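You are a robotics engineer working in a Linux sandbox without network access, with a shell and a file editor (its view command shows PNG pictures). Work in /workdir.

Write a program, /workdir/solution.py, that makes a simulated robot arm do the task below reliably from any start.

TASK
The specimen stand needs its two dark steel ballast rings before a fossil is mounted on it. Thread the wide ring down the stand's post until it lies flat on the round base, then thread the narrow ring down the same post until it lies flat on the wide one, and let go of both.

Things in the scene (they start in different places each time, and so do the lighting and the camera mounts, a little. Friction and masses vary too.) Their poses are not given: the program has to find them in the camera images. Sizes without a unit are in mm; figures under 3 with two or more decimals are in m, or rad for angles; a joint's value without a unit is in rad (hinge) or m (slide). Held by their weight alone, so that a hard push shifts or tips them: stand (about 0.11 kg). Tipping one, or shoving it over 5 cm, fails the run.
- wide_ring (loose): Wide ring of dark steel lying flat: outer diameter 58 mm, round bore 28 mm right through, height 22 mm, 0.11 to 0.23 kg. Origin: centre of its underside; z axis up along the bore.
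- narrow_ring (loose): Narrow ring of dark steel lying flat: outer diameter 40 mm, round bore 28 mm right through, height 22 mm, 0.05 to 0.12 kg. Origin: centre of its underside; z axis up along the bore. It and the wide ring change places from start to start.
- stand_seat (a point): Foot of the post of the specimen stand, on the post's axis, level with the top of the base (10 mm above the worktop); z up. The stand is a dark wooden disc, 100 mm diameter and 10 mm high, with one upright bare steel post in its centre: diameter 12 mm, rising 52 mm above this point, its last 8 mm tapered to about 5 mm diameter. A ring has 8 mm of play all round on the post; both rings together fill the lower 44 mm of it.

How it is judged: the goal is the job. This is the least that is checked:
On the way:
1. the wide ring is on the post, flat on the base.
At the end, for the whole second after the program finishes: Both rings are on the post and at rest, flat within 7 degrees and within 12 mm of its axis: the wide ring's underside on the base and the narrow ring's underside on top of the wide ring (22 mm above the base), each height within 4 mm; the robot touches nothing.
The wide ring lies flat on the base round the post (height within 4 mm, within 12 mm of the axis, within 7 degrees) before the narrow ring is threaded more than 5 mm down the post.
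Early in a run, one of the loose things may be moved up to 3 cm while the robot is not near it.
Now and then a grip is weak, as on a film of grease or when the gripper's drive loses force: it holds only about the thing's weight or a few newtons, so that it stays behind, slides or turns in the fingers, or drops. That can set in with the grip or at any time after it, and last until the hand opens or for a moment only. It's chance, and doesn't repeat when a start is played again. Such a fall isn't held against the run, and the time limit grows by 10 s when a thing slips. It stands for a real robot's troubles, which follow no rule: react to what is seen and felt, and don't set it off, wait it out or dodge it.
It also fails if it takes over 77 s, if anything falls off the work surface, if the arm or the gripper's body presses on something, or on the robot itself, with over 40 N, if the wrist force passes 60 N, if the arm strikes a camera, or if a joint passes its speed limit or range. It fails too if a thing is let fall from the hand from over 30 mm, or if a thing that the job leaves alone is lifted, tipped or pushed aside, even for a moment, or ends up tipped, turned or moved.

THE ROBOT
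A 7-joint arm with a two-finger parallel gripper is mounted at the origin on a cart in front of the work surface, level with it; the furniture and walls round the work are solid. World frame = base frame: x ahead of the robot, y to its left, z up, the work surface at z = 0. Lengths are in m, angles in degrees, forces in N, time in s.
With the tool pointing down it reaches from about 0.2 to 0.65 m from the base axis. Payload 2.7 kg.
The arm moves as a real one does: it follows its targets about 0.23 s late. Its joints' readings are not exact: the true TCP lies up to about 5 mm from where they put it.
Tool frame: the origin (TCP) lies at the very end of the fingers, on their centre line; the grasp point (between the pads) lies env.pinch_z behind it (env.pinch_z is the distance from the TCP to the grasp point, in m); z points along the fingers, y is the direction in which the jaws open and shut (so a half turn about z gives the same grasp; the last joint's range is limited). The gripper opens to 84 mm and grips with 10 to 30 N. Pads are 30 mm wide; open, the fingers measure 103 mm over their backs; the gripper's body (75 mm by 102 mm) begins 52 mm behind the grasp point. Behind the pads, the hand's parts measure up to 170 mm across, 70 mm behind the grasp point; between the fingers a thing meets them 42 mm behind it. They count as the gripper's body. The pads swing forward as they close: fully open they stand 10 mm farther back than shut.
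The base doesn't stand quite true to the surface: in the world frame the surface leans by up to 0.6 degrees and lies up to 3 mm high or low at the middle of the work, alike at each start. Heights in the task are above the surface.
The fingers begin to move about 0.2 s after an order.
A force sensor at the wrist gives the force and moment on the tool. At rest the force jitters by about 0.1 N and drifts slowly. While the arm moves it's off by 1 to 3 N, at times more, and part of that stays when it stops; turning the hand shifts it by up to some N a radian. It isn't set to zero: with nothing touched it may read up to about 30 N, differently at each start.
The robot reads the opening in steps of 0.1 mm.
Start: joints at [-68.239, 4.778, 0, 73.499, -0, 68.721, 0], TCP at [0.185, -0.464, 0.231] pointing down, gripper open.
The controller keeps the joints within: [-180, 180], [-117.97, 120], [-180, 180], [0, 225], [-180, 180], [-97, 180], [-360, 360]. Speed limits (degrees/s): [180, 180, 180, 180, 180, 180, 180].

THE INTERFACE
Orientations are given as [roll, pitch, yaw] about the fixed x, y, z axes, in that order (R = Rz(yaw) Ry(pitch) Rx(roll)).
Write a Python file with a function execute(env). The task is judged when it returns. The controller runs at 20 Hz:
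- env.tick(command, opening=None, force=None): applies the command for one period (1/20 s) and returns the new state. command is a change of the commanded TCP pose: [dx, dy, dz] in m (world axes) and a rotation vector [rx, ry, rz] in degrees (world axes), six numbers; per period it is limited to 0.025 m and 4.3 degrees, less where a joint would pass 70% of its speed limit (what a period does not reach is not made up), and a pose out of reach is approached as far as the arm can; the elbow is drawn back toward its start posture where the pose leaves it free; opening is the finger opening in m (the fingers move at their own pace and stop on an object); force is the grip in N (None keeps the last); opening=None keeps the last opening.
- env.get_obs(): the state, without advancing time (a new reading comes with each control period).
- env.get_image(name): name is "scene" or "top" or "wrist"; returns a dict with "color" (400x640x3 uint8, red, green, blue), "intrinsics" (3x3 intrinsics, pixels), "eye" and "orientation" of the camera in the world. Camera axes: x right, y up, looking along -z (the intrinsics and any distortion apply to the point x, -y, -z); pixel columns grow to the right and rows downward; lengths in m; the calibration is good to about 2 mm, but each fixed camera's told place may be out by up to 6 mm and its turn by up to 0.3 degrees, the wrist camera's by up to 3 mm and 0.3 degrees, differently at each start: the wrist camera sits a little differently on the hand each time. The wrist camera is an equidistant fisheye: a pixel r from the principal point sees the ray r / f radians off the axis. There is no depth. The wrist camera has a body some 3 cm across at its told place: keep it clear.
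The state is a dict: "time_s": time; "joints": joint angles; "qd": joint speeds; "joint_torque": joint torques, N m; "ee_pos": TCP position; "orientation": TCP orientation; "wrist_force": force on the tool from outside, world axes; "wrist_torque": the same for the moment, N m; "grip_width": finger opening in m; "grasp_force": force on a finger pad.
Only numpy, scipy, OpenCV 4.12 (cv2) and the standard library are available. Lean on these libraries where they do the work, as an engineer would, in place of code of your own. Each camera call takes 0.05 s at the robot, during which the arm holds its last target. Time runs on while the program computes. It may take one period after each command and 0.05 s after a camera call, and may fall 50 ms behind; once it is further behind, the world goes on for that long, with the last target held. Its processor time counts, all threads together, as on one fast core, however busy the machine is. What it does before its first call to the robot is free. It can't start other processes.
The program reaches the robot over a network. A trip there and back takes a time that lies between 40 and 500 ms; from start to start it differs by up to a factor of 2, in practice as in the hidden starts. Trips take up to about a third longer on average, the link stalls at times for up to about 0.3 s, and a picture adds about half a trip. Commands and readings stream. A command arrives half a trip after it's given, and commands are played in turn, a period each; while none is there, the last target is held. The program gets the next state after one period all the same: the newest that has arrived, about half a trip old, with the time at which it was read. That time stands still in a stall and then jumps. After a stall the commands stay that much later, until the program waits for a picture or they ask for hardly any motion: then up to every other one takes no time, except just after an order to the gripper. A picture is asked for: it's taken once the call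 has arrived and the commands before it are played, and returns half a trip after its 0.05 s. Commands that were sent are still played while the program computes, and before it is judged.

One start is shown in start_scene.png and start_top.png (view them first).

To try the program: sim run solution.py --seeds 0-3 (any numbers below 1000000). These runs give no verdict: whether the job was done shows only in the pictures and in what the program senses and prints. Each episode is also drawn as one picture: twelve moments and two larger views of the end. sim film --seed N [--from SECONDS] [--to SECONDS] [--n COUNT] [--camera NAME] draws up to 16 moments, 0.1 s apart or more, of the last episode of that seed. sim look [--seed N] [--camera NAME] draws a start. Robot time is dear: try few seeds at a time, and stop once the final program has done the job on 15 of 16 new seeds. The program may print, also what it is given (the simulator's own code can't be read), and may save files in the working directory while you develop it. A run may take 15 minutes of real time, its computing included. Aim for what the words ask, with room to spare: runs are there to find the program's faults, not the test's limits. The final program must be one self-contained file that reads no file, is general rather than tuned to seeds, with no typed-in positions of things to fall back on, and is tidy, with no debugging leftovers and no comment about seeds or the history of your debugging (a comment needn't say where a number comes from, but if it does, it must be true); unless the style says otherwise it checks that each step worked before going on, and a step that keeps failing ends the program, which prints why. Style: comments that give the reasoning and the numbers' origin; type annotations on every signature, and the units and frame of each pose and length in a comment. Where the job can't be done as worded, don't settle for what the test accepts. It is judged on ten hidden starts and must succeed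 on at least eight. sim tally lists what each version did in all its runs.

View /workdir/start_scene.png

View /workdir/start_top.png

```bash
cd /workdir; ls -la; sim --help; sim run --help; sim look --help; sim film --help; nproc; python3 -c "import sys,numpy,scipy,cv2;print(sys.version,numpy.__version__,scipy.__version__,cv2.__version__)"
```

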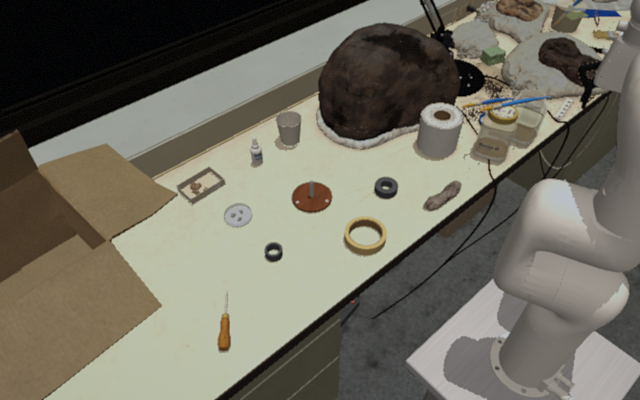

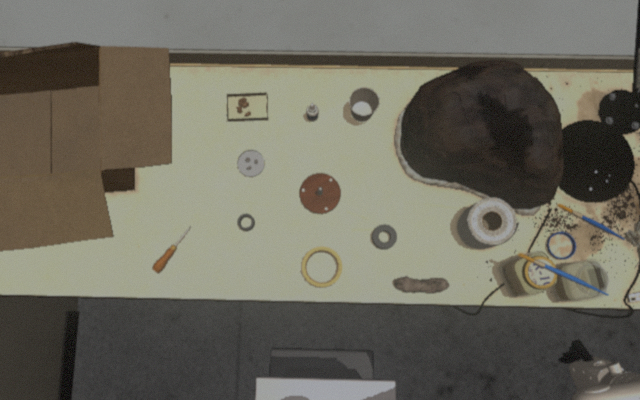

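```text
total 756
drwxr-xr-x  3 agent agent   4096 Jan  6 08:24 .
drwxr-xr-x 23 root  root    4096 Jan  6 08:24 ..
drwxr-xr-x  2 agent agent   4096 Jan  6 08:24 pics
-rw-r--r--  1 agent agent 357471 Jan  1  1970 start_scene.png
-rw-r--r--  1 agent agent 399721 Jan  1  1970 start_top.png
usage: sim [-h] {run,look,film,tally} ...

positional arguments:
  {run,look,film,tally}

options:
  -h, --help            show this help message and exit
usage: sim run [-h] [--seeds SEEDS] [--film] program

positional arguments:
  program

options:
  -h, --help     show this help message and exit
  --seeds SEEDS
  --film
usage: sim look [-h] [--seed SEED] [--camera CAMERA]

options:
  -h, --help       show this help message and exit
  --seed SEED
  --camera CAMERA
usage: sim film [-h] [--seed SEED] [--from START] [--to STOP] [--n N]
                [--camera CAMERA]

options:
  -h, --help       show this help message and exit
  --seed SEED
  --from START
  --to STOP
  --n N
  --camera CAMERA
4
3.13.15 (main, Aug  5 2026, 12:25:43) [GCC 15.3.0] 2.3.5 1.16.1 4.12.0
```

```bash
cd /workdir; for s in 1 2 3 4 5 6; do sim look --seed $s --camera top; done; sim look --seed 1 --camera wrist;  sim look --seed 1; ls pics; sim tally
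```

```text
picture: /workdir/pics/look_1.png
picture: /workdir/pics/look_2.png
picture: /workdir/pics/look_3.png
picture: /workdir/pics/look_4.png
picture: /workdir/pics/look_5.png
picture: /workdir/pics/look_6.png
picture: /workdir/pics/look_7.png
picture: /workdir/pics/look_8.png
look_1.png
look_2.png
look_3.png
look_4.png
look_5.png
look_6.png
look_7.png
look_8.png
no runs yet
```

```bash
cd /workdir; python3 -c "
import cv2,numpy as np
I=[cv2.imread(f'pics/look_{i}.png') for i in range(1,9)]
print([i.shape for i in I])
I=[cv2.resize(i,(640,400)) for i in I]
cv2.imwrite('m.png',np.vstack([np.hstack(I[i:i+2]) for i in (0,2,4,6)]))"
```

View /workdir/m.png

```text
[(400, 640, 3), (400, 640, 3), (400, 640, 3), (400, 640, 3), (400, 640, 3), (400, 640, 3), (400, 640, 3), (400, 640, 3)]
```

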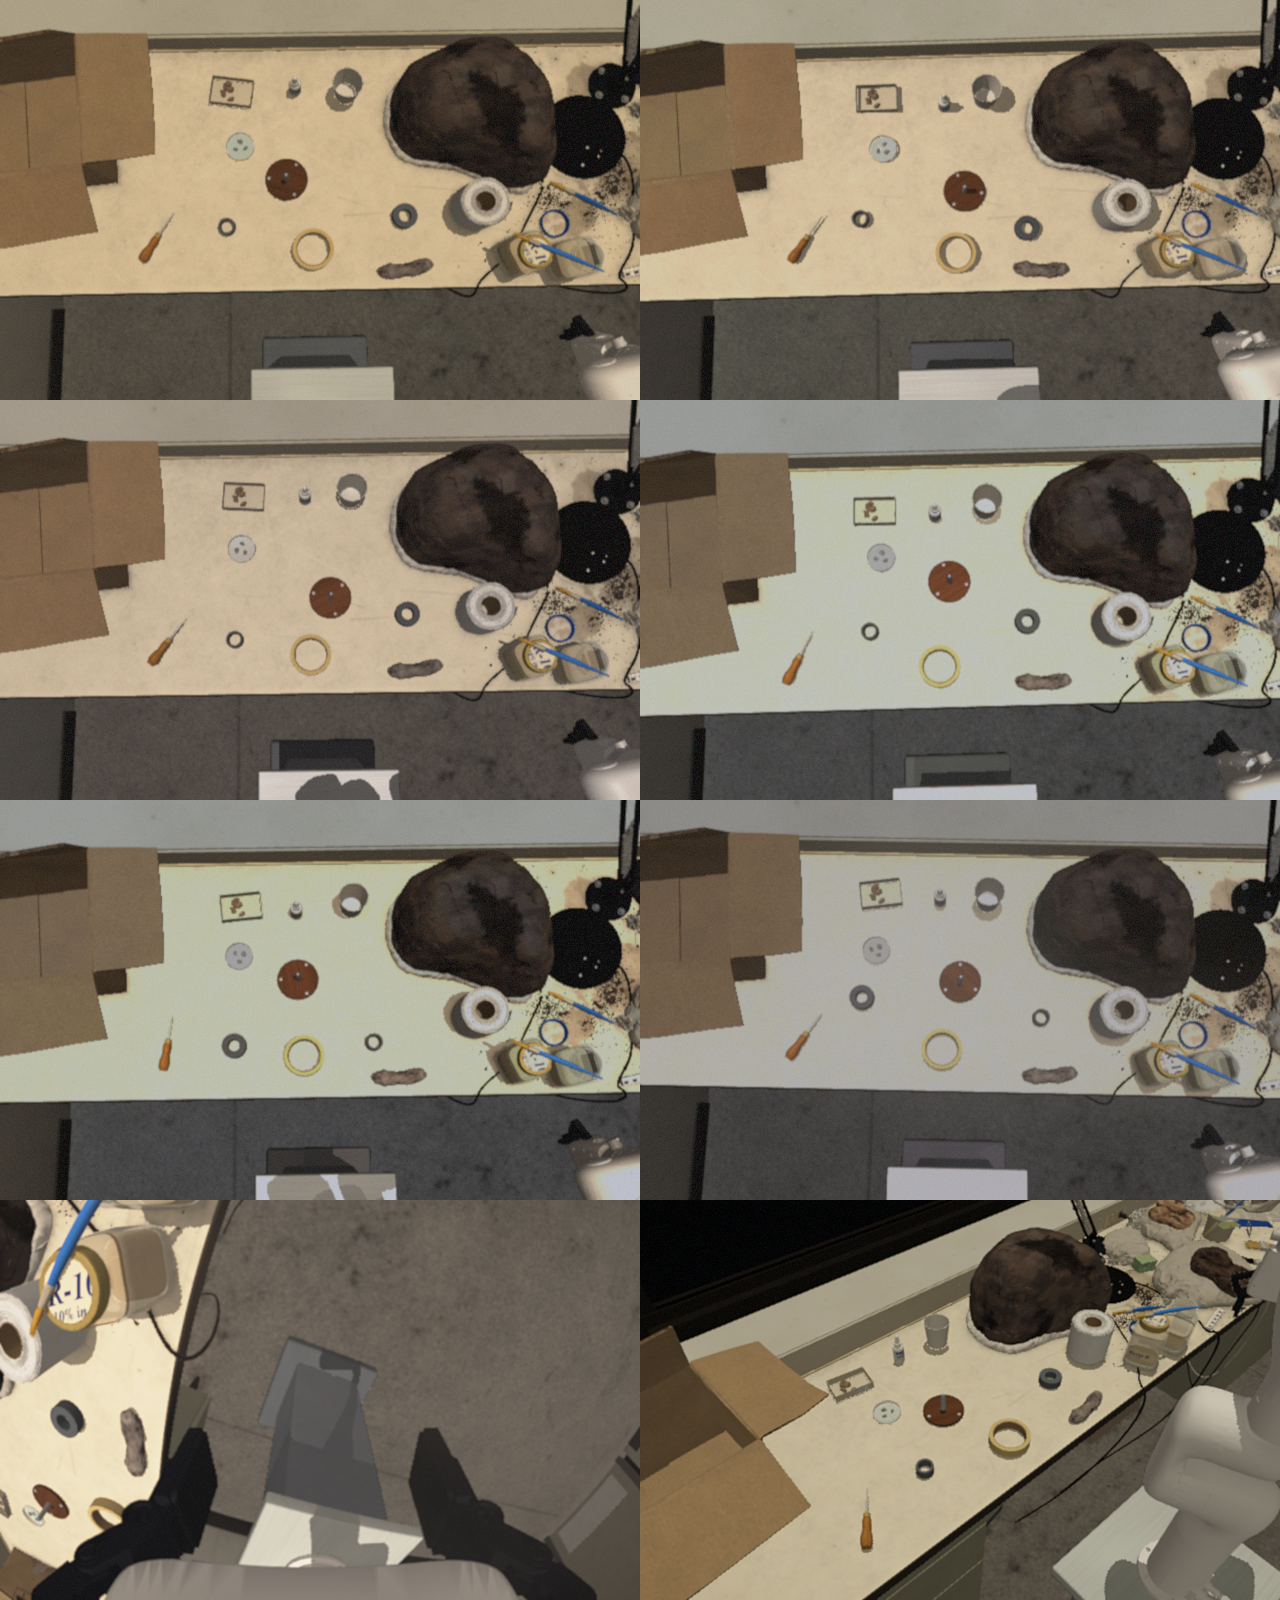

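```bash
cd /workdir; mkdir -p d; cat > probe.py <<'E'
import numpy as np, pickle, time
def execute(env):
    np.set_printoptions(precision=4,suppress=True)
    print(env.pinch_z, [a for a in dir(env) if not a.startswith('_')])
    o=env.get_obs(); print(o)
    D={}
    for n in ('top','scene','wrist'):
        im=env.get_image(n); D[n]=im
        print(n,{k:v for k,v in im.items() if k!='color'}, env.get_obs()['time_s'])
    D['obs']=env.get_obs()
    pickle.dump(D,open('d/p0.pkl','wb'))
E
sim run probe.py --seeds 1
```

```text
seed 1: ran (1.8 s)
  peaks (forces smoothed over 0.04 s; joint_speed as a share of its limit): {'wrist_N': 0.01, 'joint_speed': 0.0}
  printed:
    0.0187 ['Unreachable', 'get_image', 'get_obs', 'pinch_z', 'tick']
    {'time_s': 0.0, 'joints': array([-68.239 ,   4.7793,   0.0003,  73.4978,   0.0005,  68.7214,
            -0.0008]), 'qd': array([-0.0407,  0.018 ,  0.0595,  0.0511,  0.0222,  0.0408,  0.0265]), 'joint_torque': array([ -0.1698, -21.2633,  -0.1806,  15.8319,   0.0763,  -1.5532,
             0.0094]), 'ee_pos': array([ 0.1854, -0.4644,  0.2313]), 'orientation': array([-179.9995,    0.0029,  -68.238 ]), 'wrist_force': array([ 1.293 , -8.5562, -3.8406]), 'wrist_torque': array([ 0.0244, -0.0125,  0.0121]), 'grasp_force': 0.0, 'grip_width': 0.083984}
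    top {'intrinsics': array([[577.2104,   0.    , 304.5964],
           [  0.    , 577.2104, 205.1853],
           [  0.    ,   0.    ,   1.    ]]), 'eye': array([0.302 , 0.0445, 1.3321]), 'orientation': array([  9.089 ,  -0.0603, -91.0956])} 0.125
    scene {'intrinsics': array([[478.9759,   0.    , 317.5024],
           [  0.    , 478.9759, 204.538 ],
           [  0.    ,   0.    ,   1.    ]]), 'eye': array([-0.0354,  0.5305,  0.8574]), 'orientation': array([  42.5967,    0.6488, -129.5714])} 0.3
    wrist {'intrinsics': array([[326.9806,   0.    , 316.4269],
           [  0.    , 326.9806, 202.4791],
           [  0.    ,   0.    ,   1.    ]]), 'eye': array([ 0.217 , -0.5414,  0.3455]), 'orientation': array([ -30.2241,   -0.0403, -158.2438])} 0.4583
1 run
```

```bash
cd /workdir; cat > v.py <<'E'
import pickle,numpy as np,cv2
from scipy.spatial.transform import Rotation as R
D=pickle.load(open('d/p0.pkl','rb'))
o=D['obs'];Rt=R.from_euler('xyz',o['orientation'],degrees=True)
w=D['wrist'];print(Rt.inv().apply(w['eye']-o['ee_pos']),(Rt.inv()*R.from_euler('xyz',w['orientation'],degrees=True)).as_matrix())
out=[]
for n in('top','scene'):
    im=D[n];Rc=R.from_euler('xyz',im['orientation'],degrees=True).as_matrix();K=im['intrinsics']
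    x,y=np.meshgrid(np.arange(.85,.2,-.001),np.arange(.6,-.6,-.001),indexing='ij')
    p=(np.stack([x,y,0*x],-1)-im['eye'])@Rc*[1,-1,-1]
    u=p@K.T;u=(u[...,:2]/u[...,2:]).astype('f')
    r=cv2.remap(im['color'][...,::-1],u,None,cv2.INTER_CUBIC)
    for X in np.arange(.3,.85,.1): cv2.line(r,(0,int((.85-X)*1000)),(1200,int((.85-X)*1000)),(0,255,0));cv2.putText(r,'%.1f'%X,(0,int((.85-X)*1000)),0,.5,(0,0,255))
    for Y in np.arange(-.5,.6,.1): cv2.line(r,(int((.6-Y)*1000),0),(int((.6-Y)*1000),650),(0,255,0));cv2.putText(r,'%.1f'%Y,(int((.6-Y)*1000),15),0,.5,(0,0,255))
    out.append(r)
cv2.imwrite('m.png',np.vstack(out))
E
python3 v.py
```

View /workdir/m.png

```text
[ 0.0832537  -0.00082393 -0.11414574] [[-1.20644676e-04  8.64080028e-01  5.03354439e-01]
 [ 9.99999761e-01  4.47138440e-04 -5.27895907e-04]
 [-6.81213429e-04  5.03354255e-01 -8.64079875e-01]]
```

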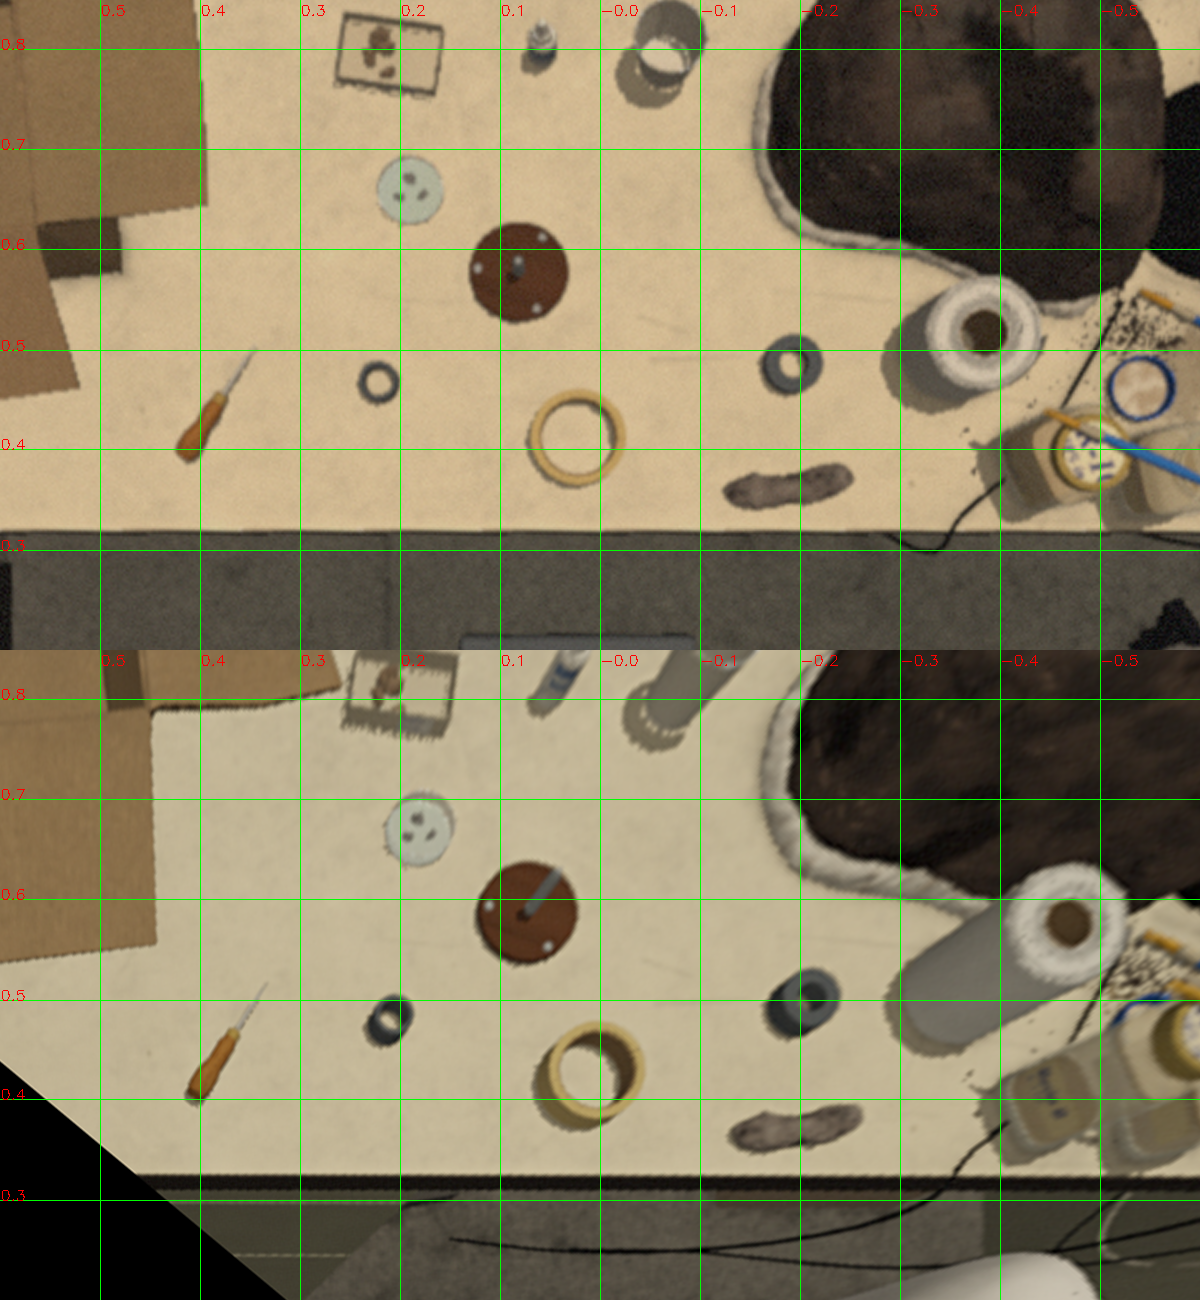

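```bash
cd /workdir; cat > probe.py <<'E'
import numpy as np, pickle, time, cv2
from scipy.spatial.transform import Rotation as R
def find(im):
    Rc=R.from_euler('xyz',im['orientation'],degrees=True).as_matrix();K=im['intrinsics']
    x,y=np.meshgrid(np.arange(.3,.72,.002),np.arange(-.32,.4,.002),indexing='ij')
    p=(np.stack([x,y,0*x+.012],-1)-im['eye'])@Rc*[1,-1,-1]
    u=p@K.T;u=(u[...,:2]/u[...,2:]).astype('f')
    g=cv2.remap(im['color'],u,None,cv2.INTER_LINEAR).astype('f').mean(2)
    out=[]
    for ro,ri in((29,13),(21,13),(50,-1)):
        n=(ro+12)//2; r=2*np.hypot(*np.mgrid[-n:n+1,-n:n+1])
        s=cv2.matchTemplate(g,1-((r<ro)&(r>ri)).astype('f'),cv2.TM_CCOEFF_NORMED)
        i,j=np.unravel_index(s.argmax(),s.shape); out.append(np.array([x[i+n,j+n],y[i+n,j+n]])); print(out[-1],s.max())
    return out
def execute(env):
    np.set_printoptions(precision=4,suppress=True)
    D={};L=[]
    def snap(k,n='wrist'):
        im=env.get_image(n); im['obs']=env.get_obs(); D[k]=im; return im
    o=env.get_obs(); S=dict(p=o['ee_pos'].copy(),yaw=o['orientation'][2])
    def tick(c,**k):
        o=env.tick(c,**k); L.append(dict(o,cmd=S['p'].copy())); return o
    def wait(n,**k):
        for i in range(n): o=tick(np.zeros(6),**k)
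        return o
    def move(p,yaw=None,v=.3,w=12):
        yaw=S['yaw'] if yaw is None else yaw
        d=np.array(p)-S['p'];dy=yaw-S['yaw']
        n=int(max(np.linalg.norm(d)/v*1.5,abs(dy)/80*1.5,.3)*20)+1
        t=np.linspace(0,1,n+1);s=np.diff(3*t*t-2*t**3)
        for k in s:
            S['p']=S['p']+d*k; tick(np.r_[d*k,0,0,dy*k])
        S['yaw']=yaw
        o=wait(w); print('at',S['p'],o['ee_pos']-S['p'],o['orientation'],o['time_s'],o['wrist_force'],o['grip_width'])
    W,N,P=find(snap('top','top')); snap('scene','scene')
    move([*W,.22],90)
    snap('top2','top')
    move([*P,.10]); snap('P10')
    for nm,c,zz in(('W',W,.01),('N',N,.032)):
        move([*c,.10]); snap(nm+'10')
        move([*c,.05]); im=snap(nm+'05')
        move([*c,.008],v=.1); snap(nm+'01')
        wait(25,opening=0.,force=30); snap(nm+'g')
        move([*c,.09]); snap(nm+'l')
        move([*P,.085]); snap(nm+'p')
        move([*P,zz+.016],v=.04); snap(nm+'d')
        f0=env.get_obs()['wrist_force']
        for i in range(60):
            S['p']=S['p']+[0,0,-.0003];o=tick([0,0,-.0003,0,0,0])
            if o['wrist_force'][2]-f0[2]>4: break
        wait(12); wait(20,opening=.084); snap(nm+'r')
        move([*P,.1]); snap(nm+'u')
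    D['log']=L
    pickle.dump(D,open('d/q%d.pkl'%(abs(D['top']['eye'][0]*1e6)%1000),'wb'))
E
sim run probe.py --seeds 2,6; ls d
```

```text
seed 2: ran (39.27 s)
  peaks (forces smoothed over 0.04 s; joint_speed as a share of its limit): {'wrist_N': 9.15, 'joint_speed': 0.29}
  printed:
    [ 0.472 -0.148] 0.863149
    [0.506 0.242] 0.7488982
    [ 0.566 -0.004] 0.9612865
    at [ 0.472 -0.148  0.22 ] [-0.0001 -0.     -0.    ] [-179.9966   -0.0036   89.971 ] 3.8917 [ -0.5876  -3.3012 -12.4527] 0.083984
    at [ 0.566 -0.004  0.1  ] [-0.0002 -0.      0.    ] [-179.982    -0.0047   90.0134] 5.7167 [ -0.5823  -3.3714 -12.5233] 0.083984
    at [ 0.472 -0.148  0.1  ] [0.0001 0.0001 0.    ] [-180.        0.001    89.9755] 7.3833 [ -0.7946  -2.8908 -12.7368] 0.083984
    at [ 0.472 -0.148  0.05 ] [-0.0001  0.      0.0001] [-179.9726   -0.012    89.9962] 8.5167 [ -0.2948  -3.4063 -12.6755] 0.083984
    at [ 0.472 -0.148  0.008] [-0.0001 -0.      0.0001] [-179.9921   -0.0026   89.9962] 9.9417 [ -0.6096  -3.3084 -12.6596] 0.083984
    at [ 0.472 -0.148  0.09 ] [-0.0003  0.0001 -0.0007] [-179.9529   -0.0154   89.9981] 12.5917 [ -0.4778  -3.5147 -14.8965] 0.057304
    at [ 0.566 -0.004  0.085] [-0.0006 -0.0001 -0.0007] [-179.911    -0.003    90.0163] 14.2583 [ -0.402   -3.1658 -14.6732] 0.057304
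    at [ 0.566 -0.004  0.026] [-0.0005 -0.     -0.0006] [-179.9066   -0.0015   89.998 ] 17.2667 [ -0.5929  -3.4199 -14.6247] 0.057304
    at [ 0.566 -0.004  0.1  ] [ 0.0001 -0.     -0.0001] [179.9676  -0.001   89.9951] 21.175 [ -0.5877  -2.8277 -12.9507] 0.083984
    at [0.506 0.242 0.1  ] [-0.     -0.0001 -0.    ] [-179.9984    0.0006   90.0116] 23.25 [ -0.5617  -3.3561 -12.5283] 0.083984
    at [0.506 0.242 0.05 ] [-0.0001 -0.      0.0001] [-179.981     0.0074   89.9975] 24.375 [ -0.3265  -3.3845 -12.5825] 0.083984
    at [0.506 0.242 0.008] [-0.0001 -0.0001  0.0001] [-179.9823    0.0077   89.9928] 25.8333 [ -0.4871  -3.3204 -12.6469] 0.083984
    at [0.506 0.242 0.09 ] [-0.0001 -0.0001 -0.0004] [-179.9834    0.0079   89.9952] 28.5917 [ -0.2742  -3.3888 -14.0982] 0.038976
    at [ 0.566 -0.004  0.085] [-0.0003  0.0001 -0.0004] [-179.9485    0.0054   89.9709] 30.6333 [ -0.8887  -3.1952 -13.9124] 0.038976
    at [ 0.566 -0.004  0.048] [-0.0003  0.     -0.0003] [-179.9503   -0.0007   89.9974] 33.0667 [ -0.7073  -3.1974 -13.5139] 0.038976
    at [ 0.566 -0.004  0.1  ] [ 0.0001 -0.0001 -0.0001] [179.9705  -0.002   89.9867] 37.5667 [ -0.6486  -3.233  -12.7544] 0.083984
seed 6: stopped at 18.69 s: the force at the wrist passed 60 N (18.69 s)
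  peaks (forces smoothed over 0.04 s; joint_speed as a share of its limit): {'wrist_N': 60.88, 'joint_speed': 0.19}
  printed:
    [0.538 0.232] 0.9118709
    [ 0.5   -0.192] 0.884889
    [0.582 0.   ] 0.96052927
    at [0.538 0.232 0.22 ] [-0.0003 -0.0003 -0.0001] [-179.9898   -0.0077   89.8906] 4.8917 [-5.0279 11.5291  1.1094] 0.083984
    at [0.582 0.    0.1  ] [-0.0001  0.0001  0.    ] [-179.9861    0.0005   89.982 ] 7.2167 [-5.3258 11.4421  1.5101] 0.083984
    at [0.538 0.232 0.1  ] [ 0.     -0.0001 -0.0001] [-179.9955   -0.0009   90.0214] 9.2417 [-4.9612 11.0726  1.132 ] 0.083984
    at [0.538 0.232 0.05 ] [-0.0001 -0.      0.0001] [-179.97      0.0098   90.0007] 10.4 [-5.3655 11.2717  1.5224] 0.083984
    at [0.538 0.232 0.008] [0.0039 0.0023 0.0083] [179.29    -0.3207  90.0433] 11.8583 [-12.5167   8.7688  32.57  ] 0.083984
    at [0.538 0.232 0.09 ] [ 0.0002  0.0001 -0.0002] [179.9626  -0.0152  90.0028] 14.675 [-5.115  11.1858  1.5209] 0.0
    at [0.582 0.    0.085] [-0.      0.0001 -0.    ] [-179.9971    0.0023   89.9755] 16.7 [-4.7846 11.496   1.191 ] 0.0
seed 2 drawn, picture: /workdir/pics/film_3_2.png
seed 6 drawn, picture: /workdir/pics/film_3_6.png
2 run
p0.pkl
q34.pkl
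```

```bash
cd /workdir; cat > v.py <<'E'
import pickle,numpy as np,cv2,sys
D=pickle.load(open(sys.argv[1],'rb'))
ks=sys.argv[2:]
I=[D[k]['color'][...,::-1].copy() for k in ks]
for i,k in zip(I,ks): cv2.putText(i,k,(5,20),0,.7,(0,0,255),2)
while len(I)%3: I.append(I[0]*0)
cv2.imwrite('m.png',np.vstack([np.hstack(I[i:i+3]) for i in range(0,len(I),3)]))
E
python3 v.py d/q34.pkl P10 W10 W05 W01 Wg Wl Wp Wd Wu N10 N05 Ng Np Nd Nu
```

View /workdir/m.png

View /workdir/pics/film_3_6.png

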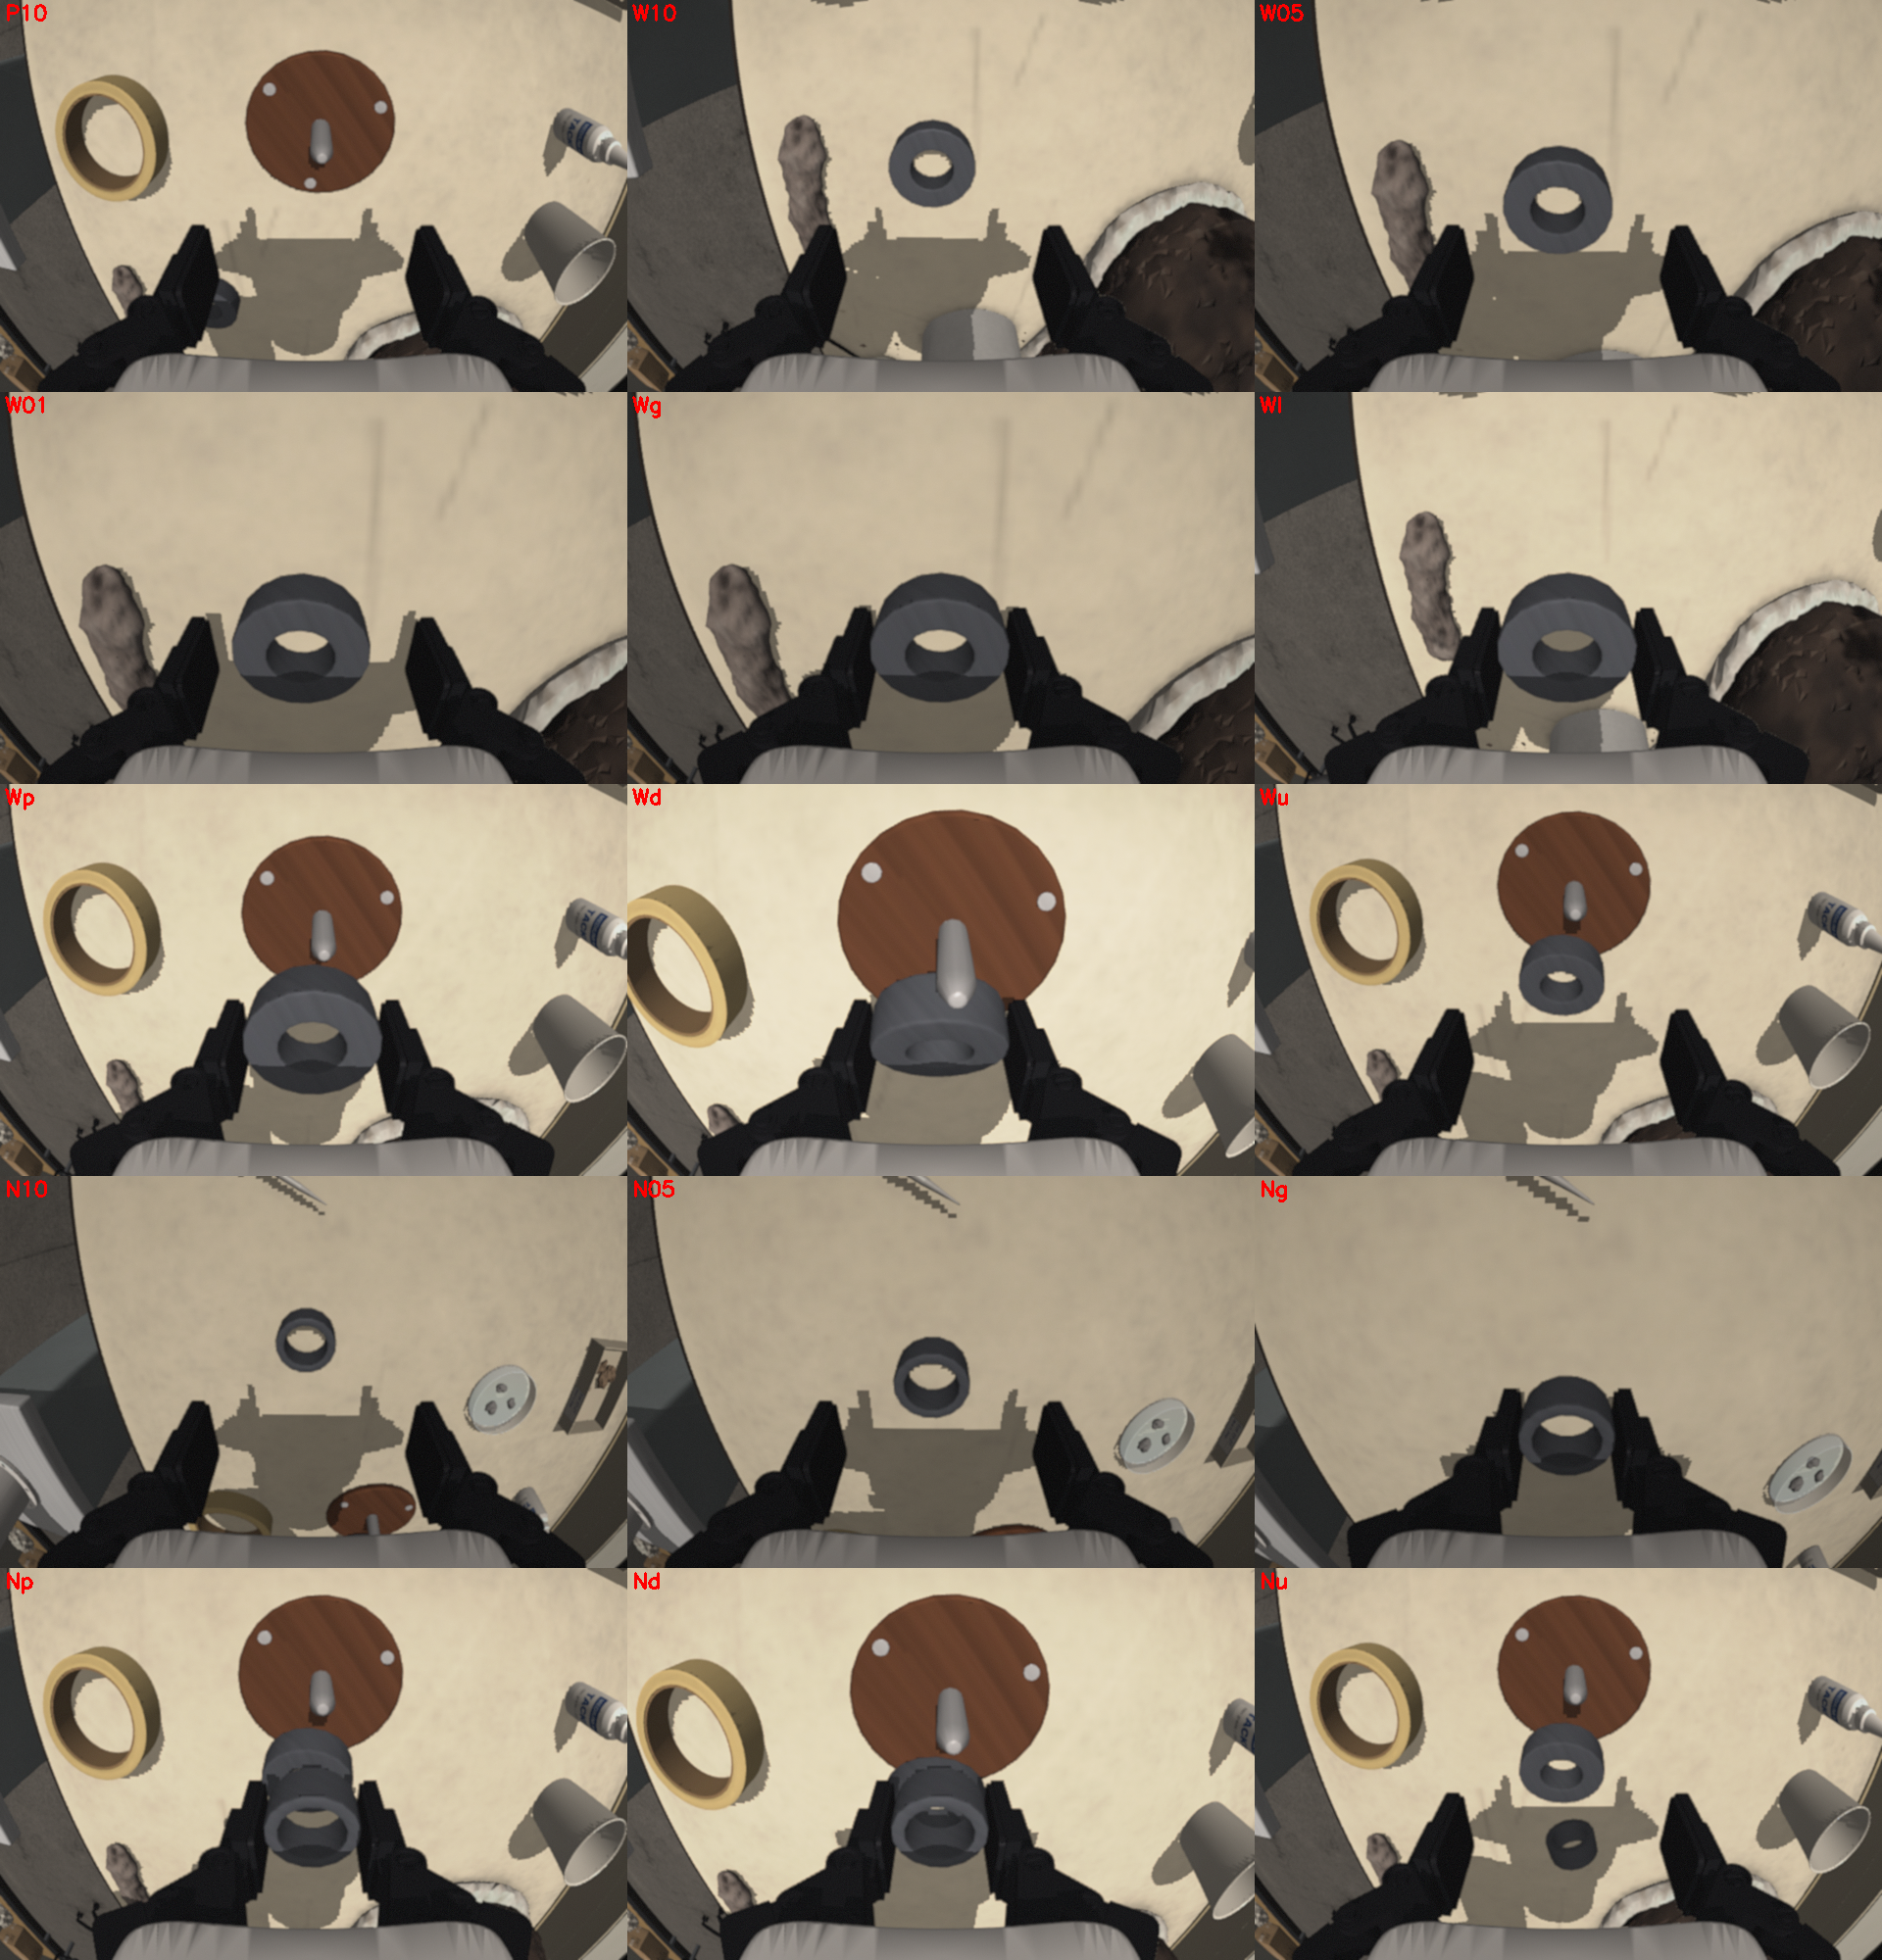

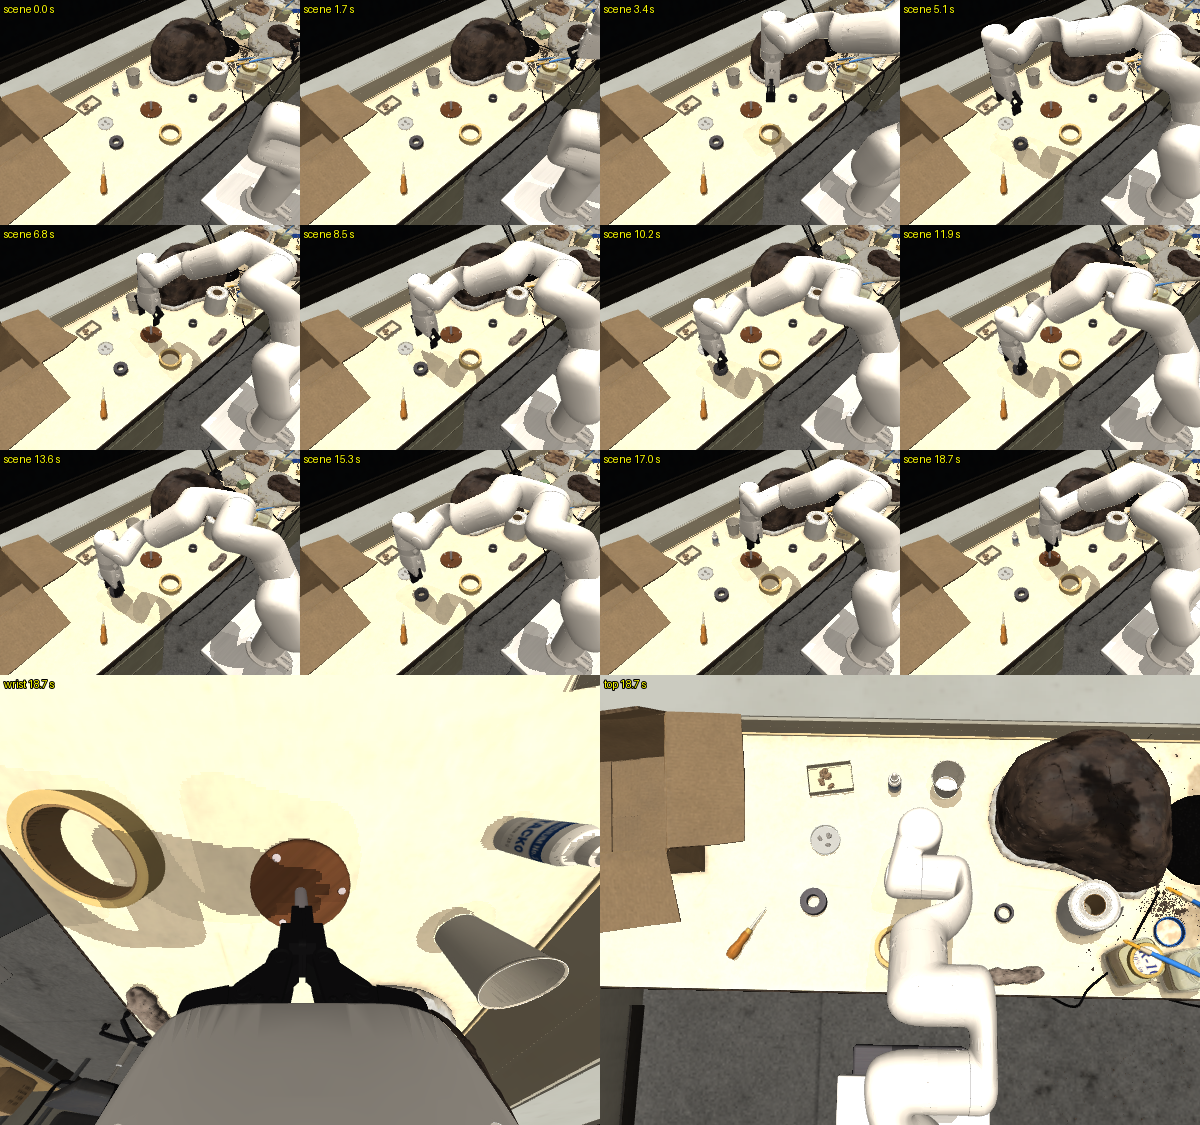

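```bash
cd /workdir; cat > snap.py <<'E'
import pickle,glob
def execute(env):
    D={n:env.get_image(n) for n in ('top','scene')}
    pickle.dump(D,open('d/s%05d.pkl'%(abs(D['top']['eye'][0]*1e8)%100000),'wb'))
E
sim run snap.py --seeds 3-10 | tail -3; ls d
python3 - <<'E'
import pickle,numpy as np
np.set_printoptions(precision=4,suppress=True,linewidth=200)
D=pickle.load(open('/workdir/d/q34.pkl','rb'))
for o in D['log']:
    if 9.9<o['time_s']<12.6 or 14.4<o['time_s']<20.2 and int(o['time_s']*20)%3==0: print('%.2f'%o['time_s'],o['cmd'][2].round(4),o['ee_pos'][2].round(4),o['wrist_force'],o['grip_width'],round(o['grasp_force'],1))
E
```

```text
seed 10: ran (1.73 s)
  peaks (forces smoothed over 0.04 s; joint_speed as a share of its limit): {'wrist_N': 0.01, 'joint_speed': 0.0}
8 run
p0.pkl
q34.pkl
s00937.pkl
s16186.pkl
s18267.pkl
s31161.pkl
s31800.pkl
s32083.pkl
s38824.pkl
s97292.pkl
9.94 0.008 0.0081 [ -0.6096  -3.3084 -12.6596] 0.083984 0.0
10.17 0.008 0.008 [ -0.5906  -3.1478 -12.62  ] 0.083984 0.0
10.22 0.008 0.008 [ -0.5911  -3.1522 -12.6256] 0.083984 0.0
10.27 0.008 0.008 [ -0.5523  -3.2172 -12.7059] 0.083984 0.0
10.32 0.008 0.008 [ -0.5418  -3.1406 -12.7727] 0.083984 0.0
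10.37 0.008 0.008 [ -0.5847  -3.1556 -12.6437] 0.083984 0.0
10.41 0.008 0.008 [ -0.4931  -3.1807 -12.8468] 0.082592 0.0
10.47 0.008 0.0081 [ -0.5553  -3.2285 -13.0287] 0.074356 0.0
10.52 0.008 0.008 [ -1.9465  -2.9346 -12.4512] 0.066932 0.3
10.57 0.008 0.008 [ -0.834   -3.2745 -12.8181] 0.059392 0.1
10.61 0.008 0.0085 [ -0.9991  -3.1543 -14.4793] 0.057304 31.9
10.67 0.008 0.0084 [ -0.4127  -3.1564 -10.9646] 0.057304 32.2
10.72 0.008 0.0084 [ -0.2915  -3.1504 -11.163 ] 0.057304 32.2
10.77 0.008 0.0085 [ -0.3566  -3.2981 -11.0839] 0.057304 32.2
10.82 0.008 0.0084 [ -0.2943  -3.2655 -11.093 ] 0.057304 32.2
10.87 0.008 0.0085 [ -0.361   -3.232  -11.1402] 0.057304 32.2
10.92 0.008 0.0084 [ -0.3722  -3.2645 -11.0392] 0.057304 32.2
10.97 0.008 0.0085 [ -0.4043  -3.163  -11.0885] 0.057304 32.2
11.01 0.008 0.0085 [ -0.3591  -3.2485 -11.012 ] 0.057304 32.2
11.07 0.008 0.0084 [ -0.3886  -3.2694 -11.1052] 0.057304 32.2
11.11 0.008 0.0084 [ -0.343   -3.1986 -11.0429] 0.057304 32.2
11.17 0.008 0.0084 [ -0.381   -3.2353 -11.1014] 0.057304 32.2
11.21 0.008 0.0085 [ -0.3012  -3.3191 -11.0548] 0.057304 32.2
11.27 0.008 0.0084 [ -0.2822  -3.3092 -11.0921] 0.057304 32.2
11.32 0.008 0.0085 [ -0.3238  -3.1723 -11.0088] 0.057304 32.2
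11.37 0.008 0.0085 [ -0.2901  -3.2777 -11.0533] 0.057304 32.2
11.59 0.0108 0.0084 [ -0.3225  -3.2383 -11.09  ] 0.057304 32.2
11.63 0.0183 0.0085 [ -0.3958  -3.2354 -11.1197] 0.057304 32.1
11.69 0.0293 0.0084 [ -0.3049  -3.3524 -11.1177] 0.057304 32.2
11.74 0.0422 0.0085 [ -0.0801  -2.9831 -14.3693] 0.057304 31.9
11.79 0.0558 0.0091 [ -0.4184  -3.3134 -14.7703] 0.057304 31.9
11.84 0.0687 0.0116 [ -0.0844  -4.0963 -15.5632] 0.057304 31.9
11.89 0.0797 0.0166 [ -0.7744  -3.9543 -15.3845] 0.057304 31.9
11.94 0.0872 0.024 [  0.361   -3.5553 -14.3782] 0.057304 31.9
11.99 0.09 0.0332 [ -0.9048  -3.3764 -14.106 ] 0.057304 31.9
12.03 0.09 0.0419 [ -0.7402  -3.2693 -15.2592] 0.057304 31.9
12.09 0.09 0.0548 [ -1.3728  -2.2643 -14.5939] 0.057304 31.9
12.14 0.09 0.0652 [ -0.1617  -2.7592 -15.1609] 0.057304 32.0
12.18 0.09 0.0725 [  1.1037  -2.9945 -13.4501] 0.057304 32.0
12.24 0.09 0.08 [  0.7321  -3.967  -14.6467] 0.057304 32.0
12.28 0.09 0.0835 [ -0.4696  -3.8317 -13.3048] 0.057304 32.0
12.33 0.09 0.0861 [  0.1151  -3.2538 -13.9743] 0.057304 32.0
12.38 0.09 0.0876 [ -0.5243  -2.9939 -14.0835] 0.057304 32.0
12.44 0.09 0.0886 [ -0.1279  -3.3869 -14.4299] 0.057304 32.0
12.48 0.09 0.0889 [ -0.2931  -3.712  -14.602 ] 0.057304 32.0
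12.54 0.09 0.0892 [ -0.4085  -3.4092 -14.7677] 0.057304 31.9
12.59 0.09 0.0893 [ -0.4778  -3.5147 -14.8965] 0.057304 31.9
14.57 0.0842 0.0844 [ -0.3917  -3.1801 -14.701 ] 0.057304 31.9
14.72 0.0821 0.0843 [ -0.2952  -3.1344 -14.6865] 0.057304 31.9
14.88 0.0789 0.0833 [ -0.5449  -3.2596 -14.6851] 0.057304 31.9
15.03 0.0747 0.0812 [ -0.9689  -3.4855 -14.3349] 0.057304 31.9
15.18 0.0697 0.078 [ -1.2098  -2.636  -14.4529] 0.057304 31.9
15.32 0.0642 0.0739 [ -0.8274  -2.6666 -13.8148] 0.057304 31.9
15.47 0.0584 0.07 [-1.792  -4.1557 -7.1498] 0.057304 32.5
15.62 0.0526 0.0667 [-1.8675 -5.773  -3.4356] 0.057304 32.7
15.78 0.0468 0.0615 [-0.3681 -5.351  -4.536 ] 0.057304 32.6
15.93 0.0413 0.0554 [  1.0287  -2.5576 -12.6593] 0.057304 31.8
16.07 0.0363 0.0468 [ -0.7359  -2.9452 -14.6225] 0.057304 31.9
16.22 0.0321 0.0413 [ -0.3748  -3.3927 -14.3405] 0.057304 31.9
16.37 0.0289 0.0363 [ -0.3024  -3.3588 -14.1081] 0.057304 31.9
16.52 0.0268 0.0321 [ -0.2983  -3.7696 -14.3473] 0.057304 31.9
16.68 0.026 0.0286 [ -0.8488  -3.1643 -14.7123] 0.057304 31.9
16.98 0.026 0.0256 [ -0.5102  -3.5247 -14.5416] 0.057304 31.9
17.12 0.026 0.0254 [ -0.5903  -3.3677 -14.7399] 0.057304 31.9
17.27 0.026 0.0254 [ -0.5929  -3.4199 -14.6247] 0.057304 31.9
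17.73 0.0251 0.0254 [ -0.6655  -3.4029 -14.5895] 0.057304 31.9
17.87 0.0242 0.0252 [ -0.589   -3.3132 -14.4778] 0.057304 31.9
18.02 0.0233 0.0245 [ -0.6641  -3.6731 -14.3412] 0.057304 31.9
18.17 0.0224 0.0237 [ -0.4239  -3.7016 -13.1645] 0.057304 32.0
18.32 0.0215 0.0233 [ -0.6632  -3.8175 -11.1097] 0.057304 32.1
18.48 0.0212 0.0229 [-1.092  -4.0392 -9.6134] 0.057304 32.2
18.62 0.0212 0.0227 [-1.4082 -4.5606 -8.4167] 0.057304 32.3
18.77 0.0212 0.0226 [-1.4125 -4.5483 -8.0975] 0.057304 32.4
18.93 0.0212 0.0226 [-1.5604 -4.5811 -8.2321] 0.057304 32.3
19.23 0.0212 0.0226 [-1.64   -4.516  -8.0438] 0.057304 32.4
19.38 0.0212 0.0226 [-1.6041 -4.5215 -8.1282] 0.057304 32.4
19.52 0.0212 0.0214 [ -0.5874  -3.0757 -12.5652] 0.076908 0.0
19.68 0.0212 0.0213 [ -0.6984  -3.0701 -12.7653] 0.083984 0.0
19.82 0.0212 0.0212 [ -0.6712  -3.0123 -12.7224] 0.083984 0.0
19.98 0.0212 0.0212 [ -0.6387  -3.0835 -12.6841] 0.083984 0.0
```

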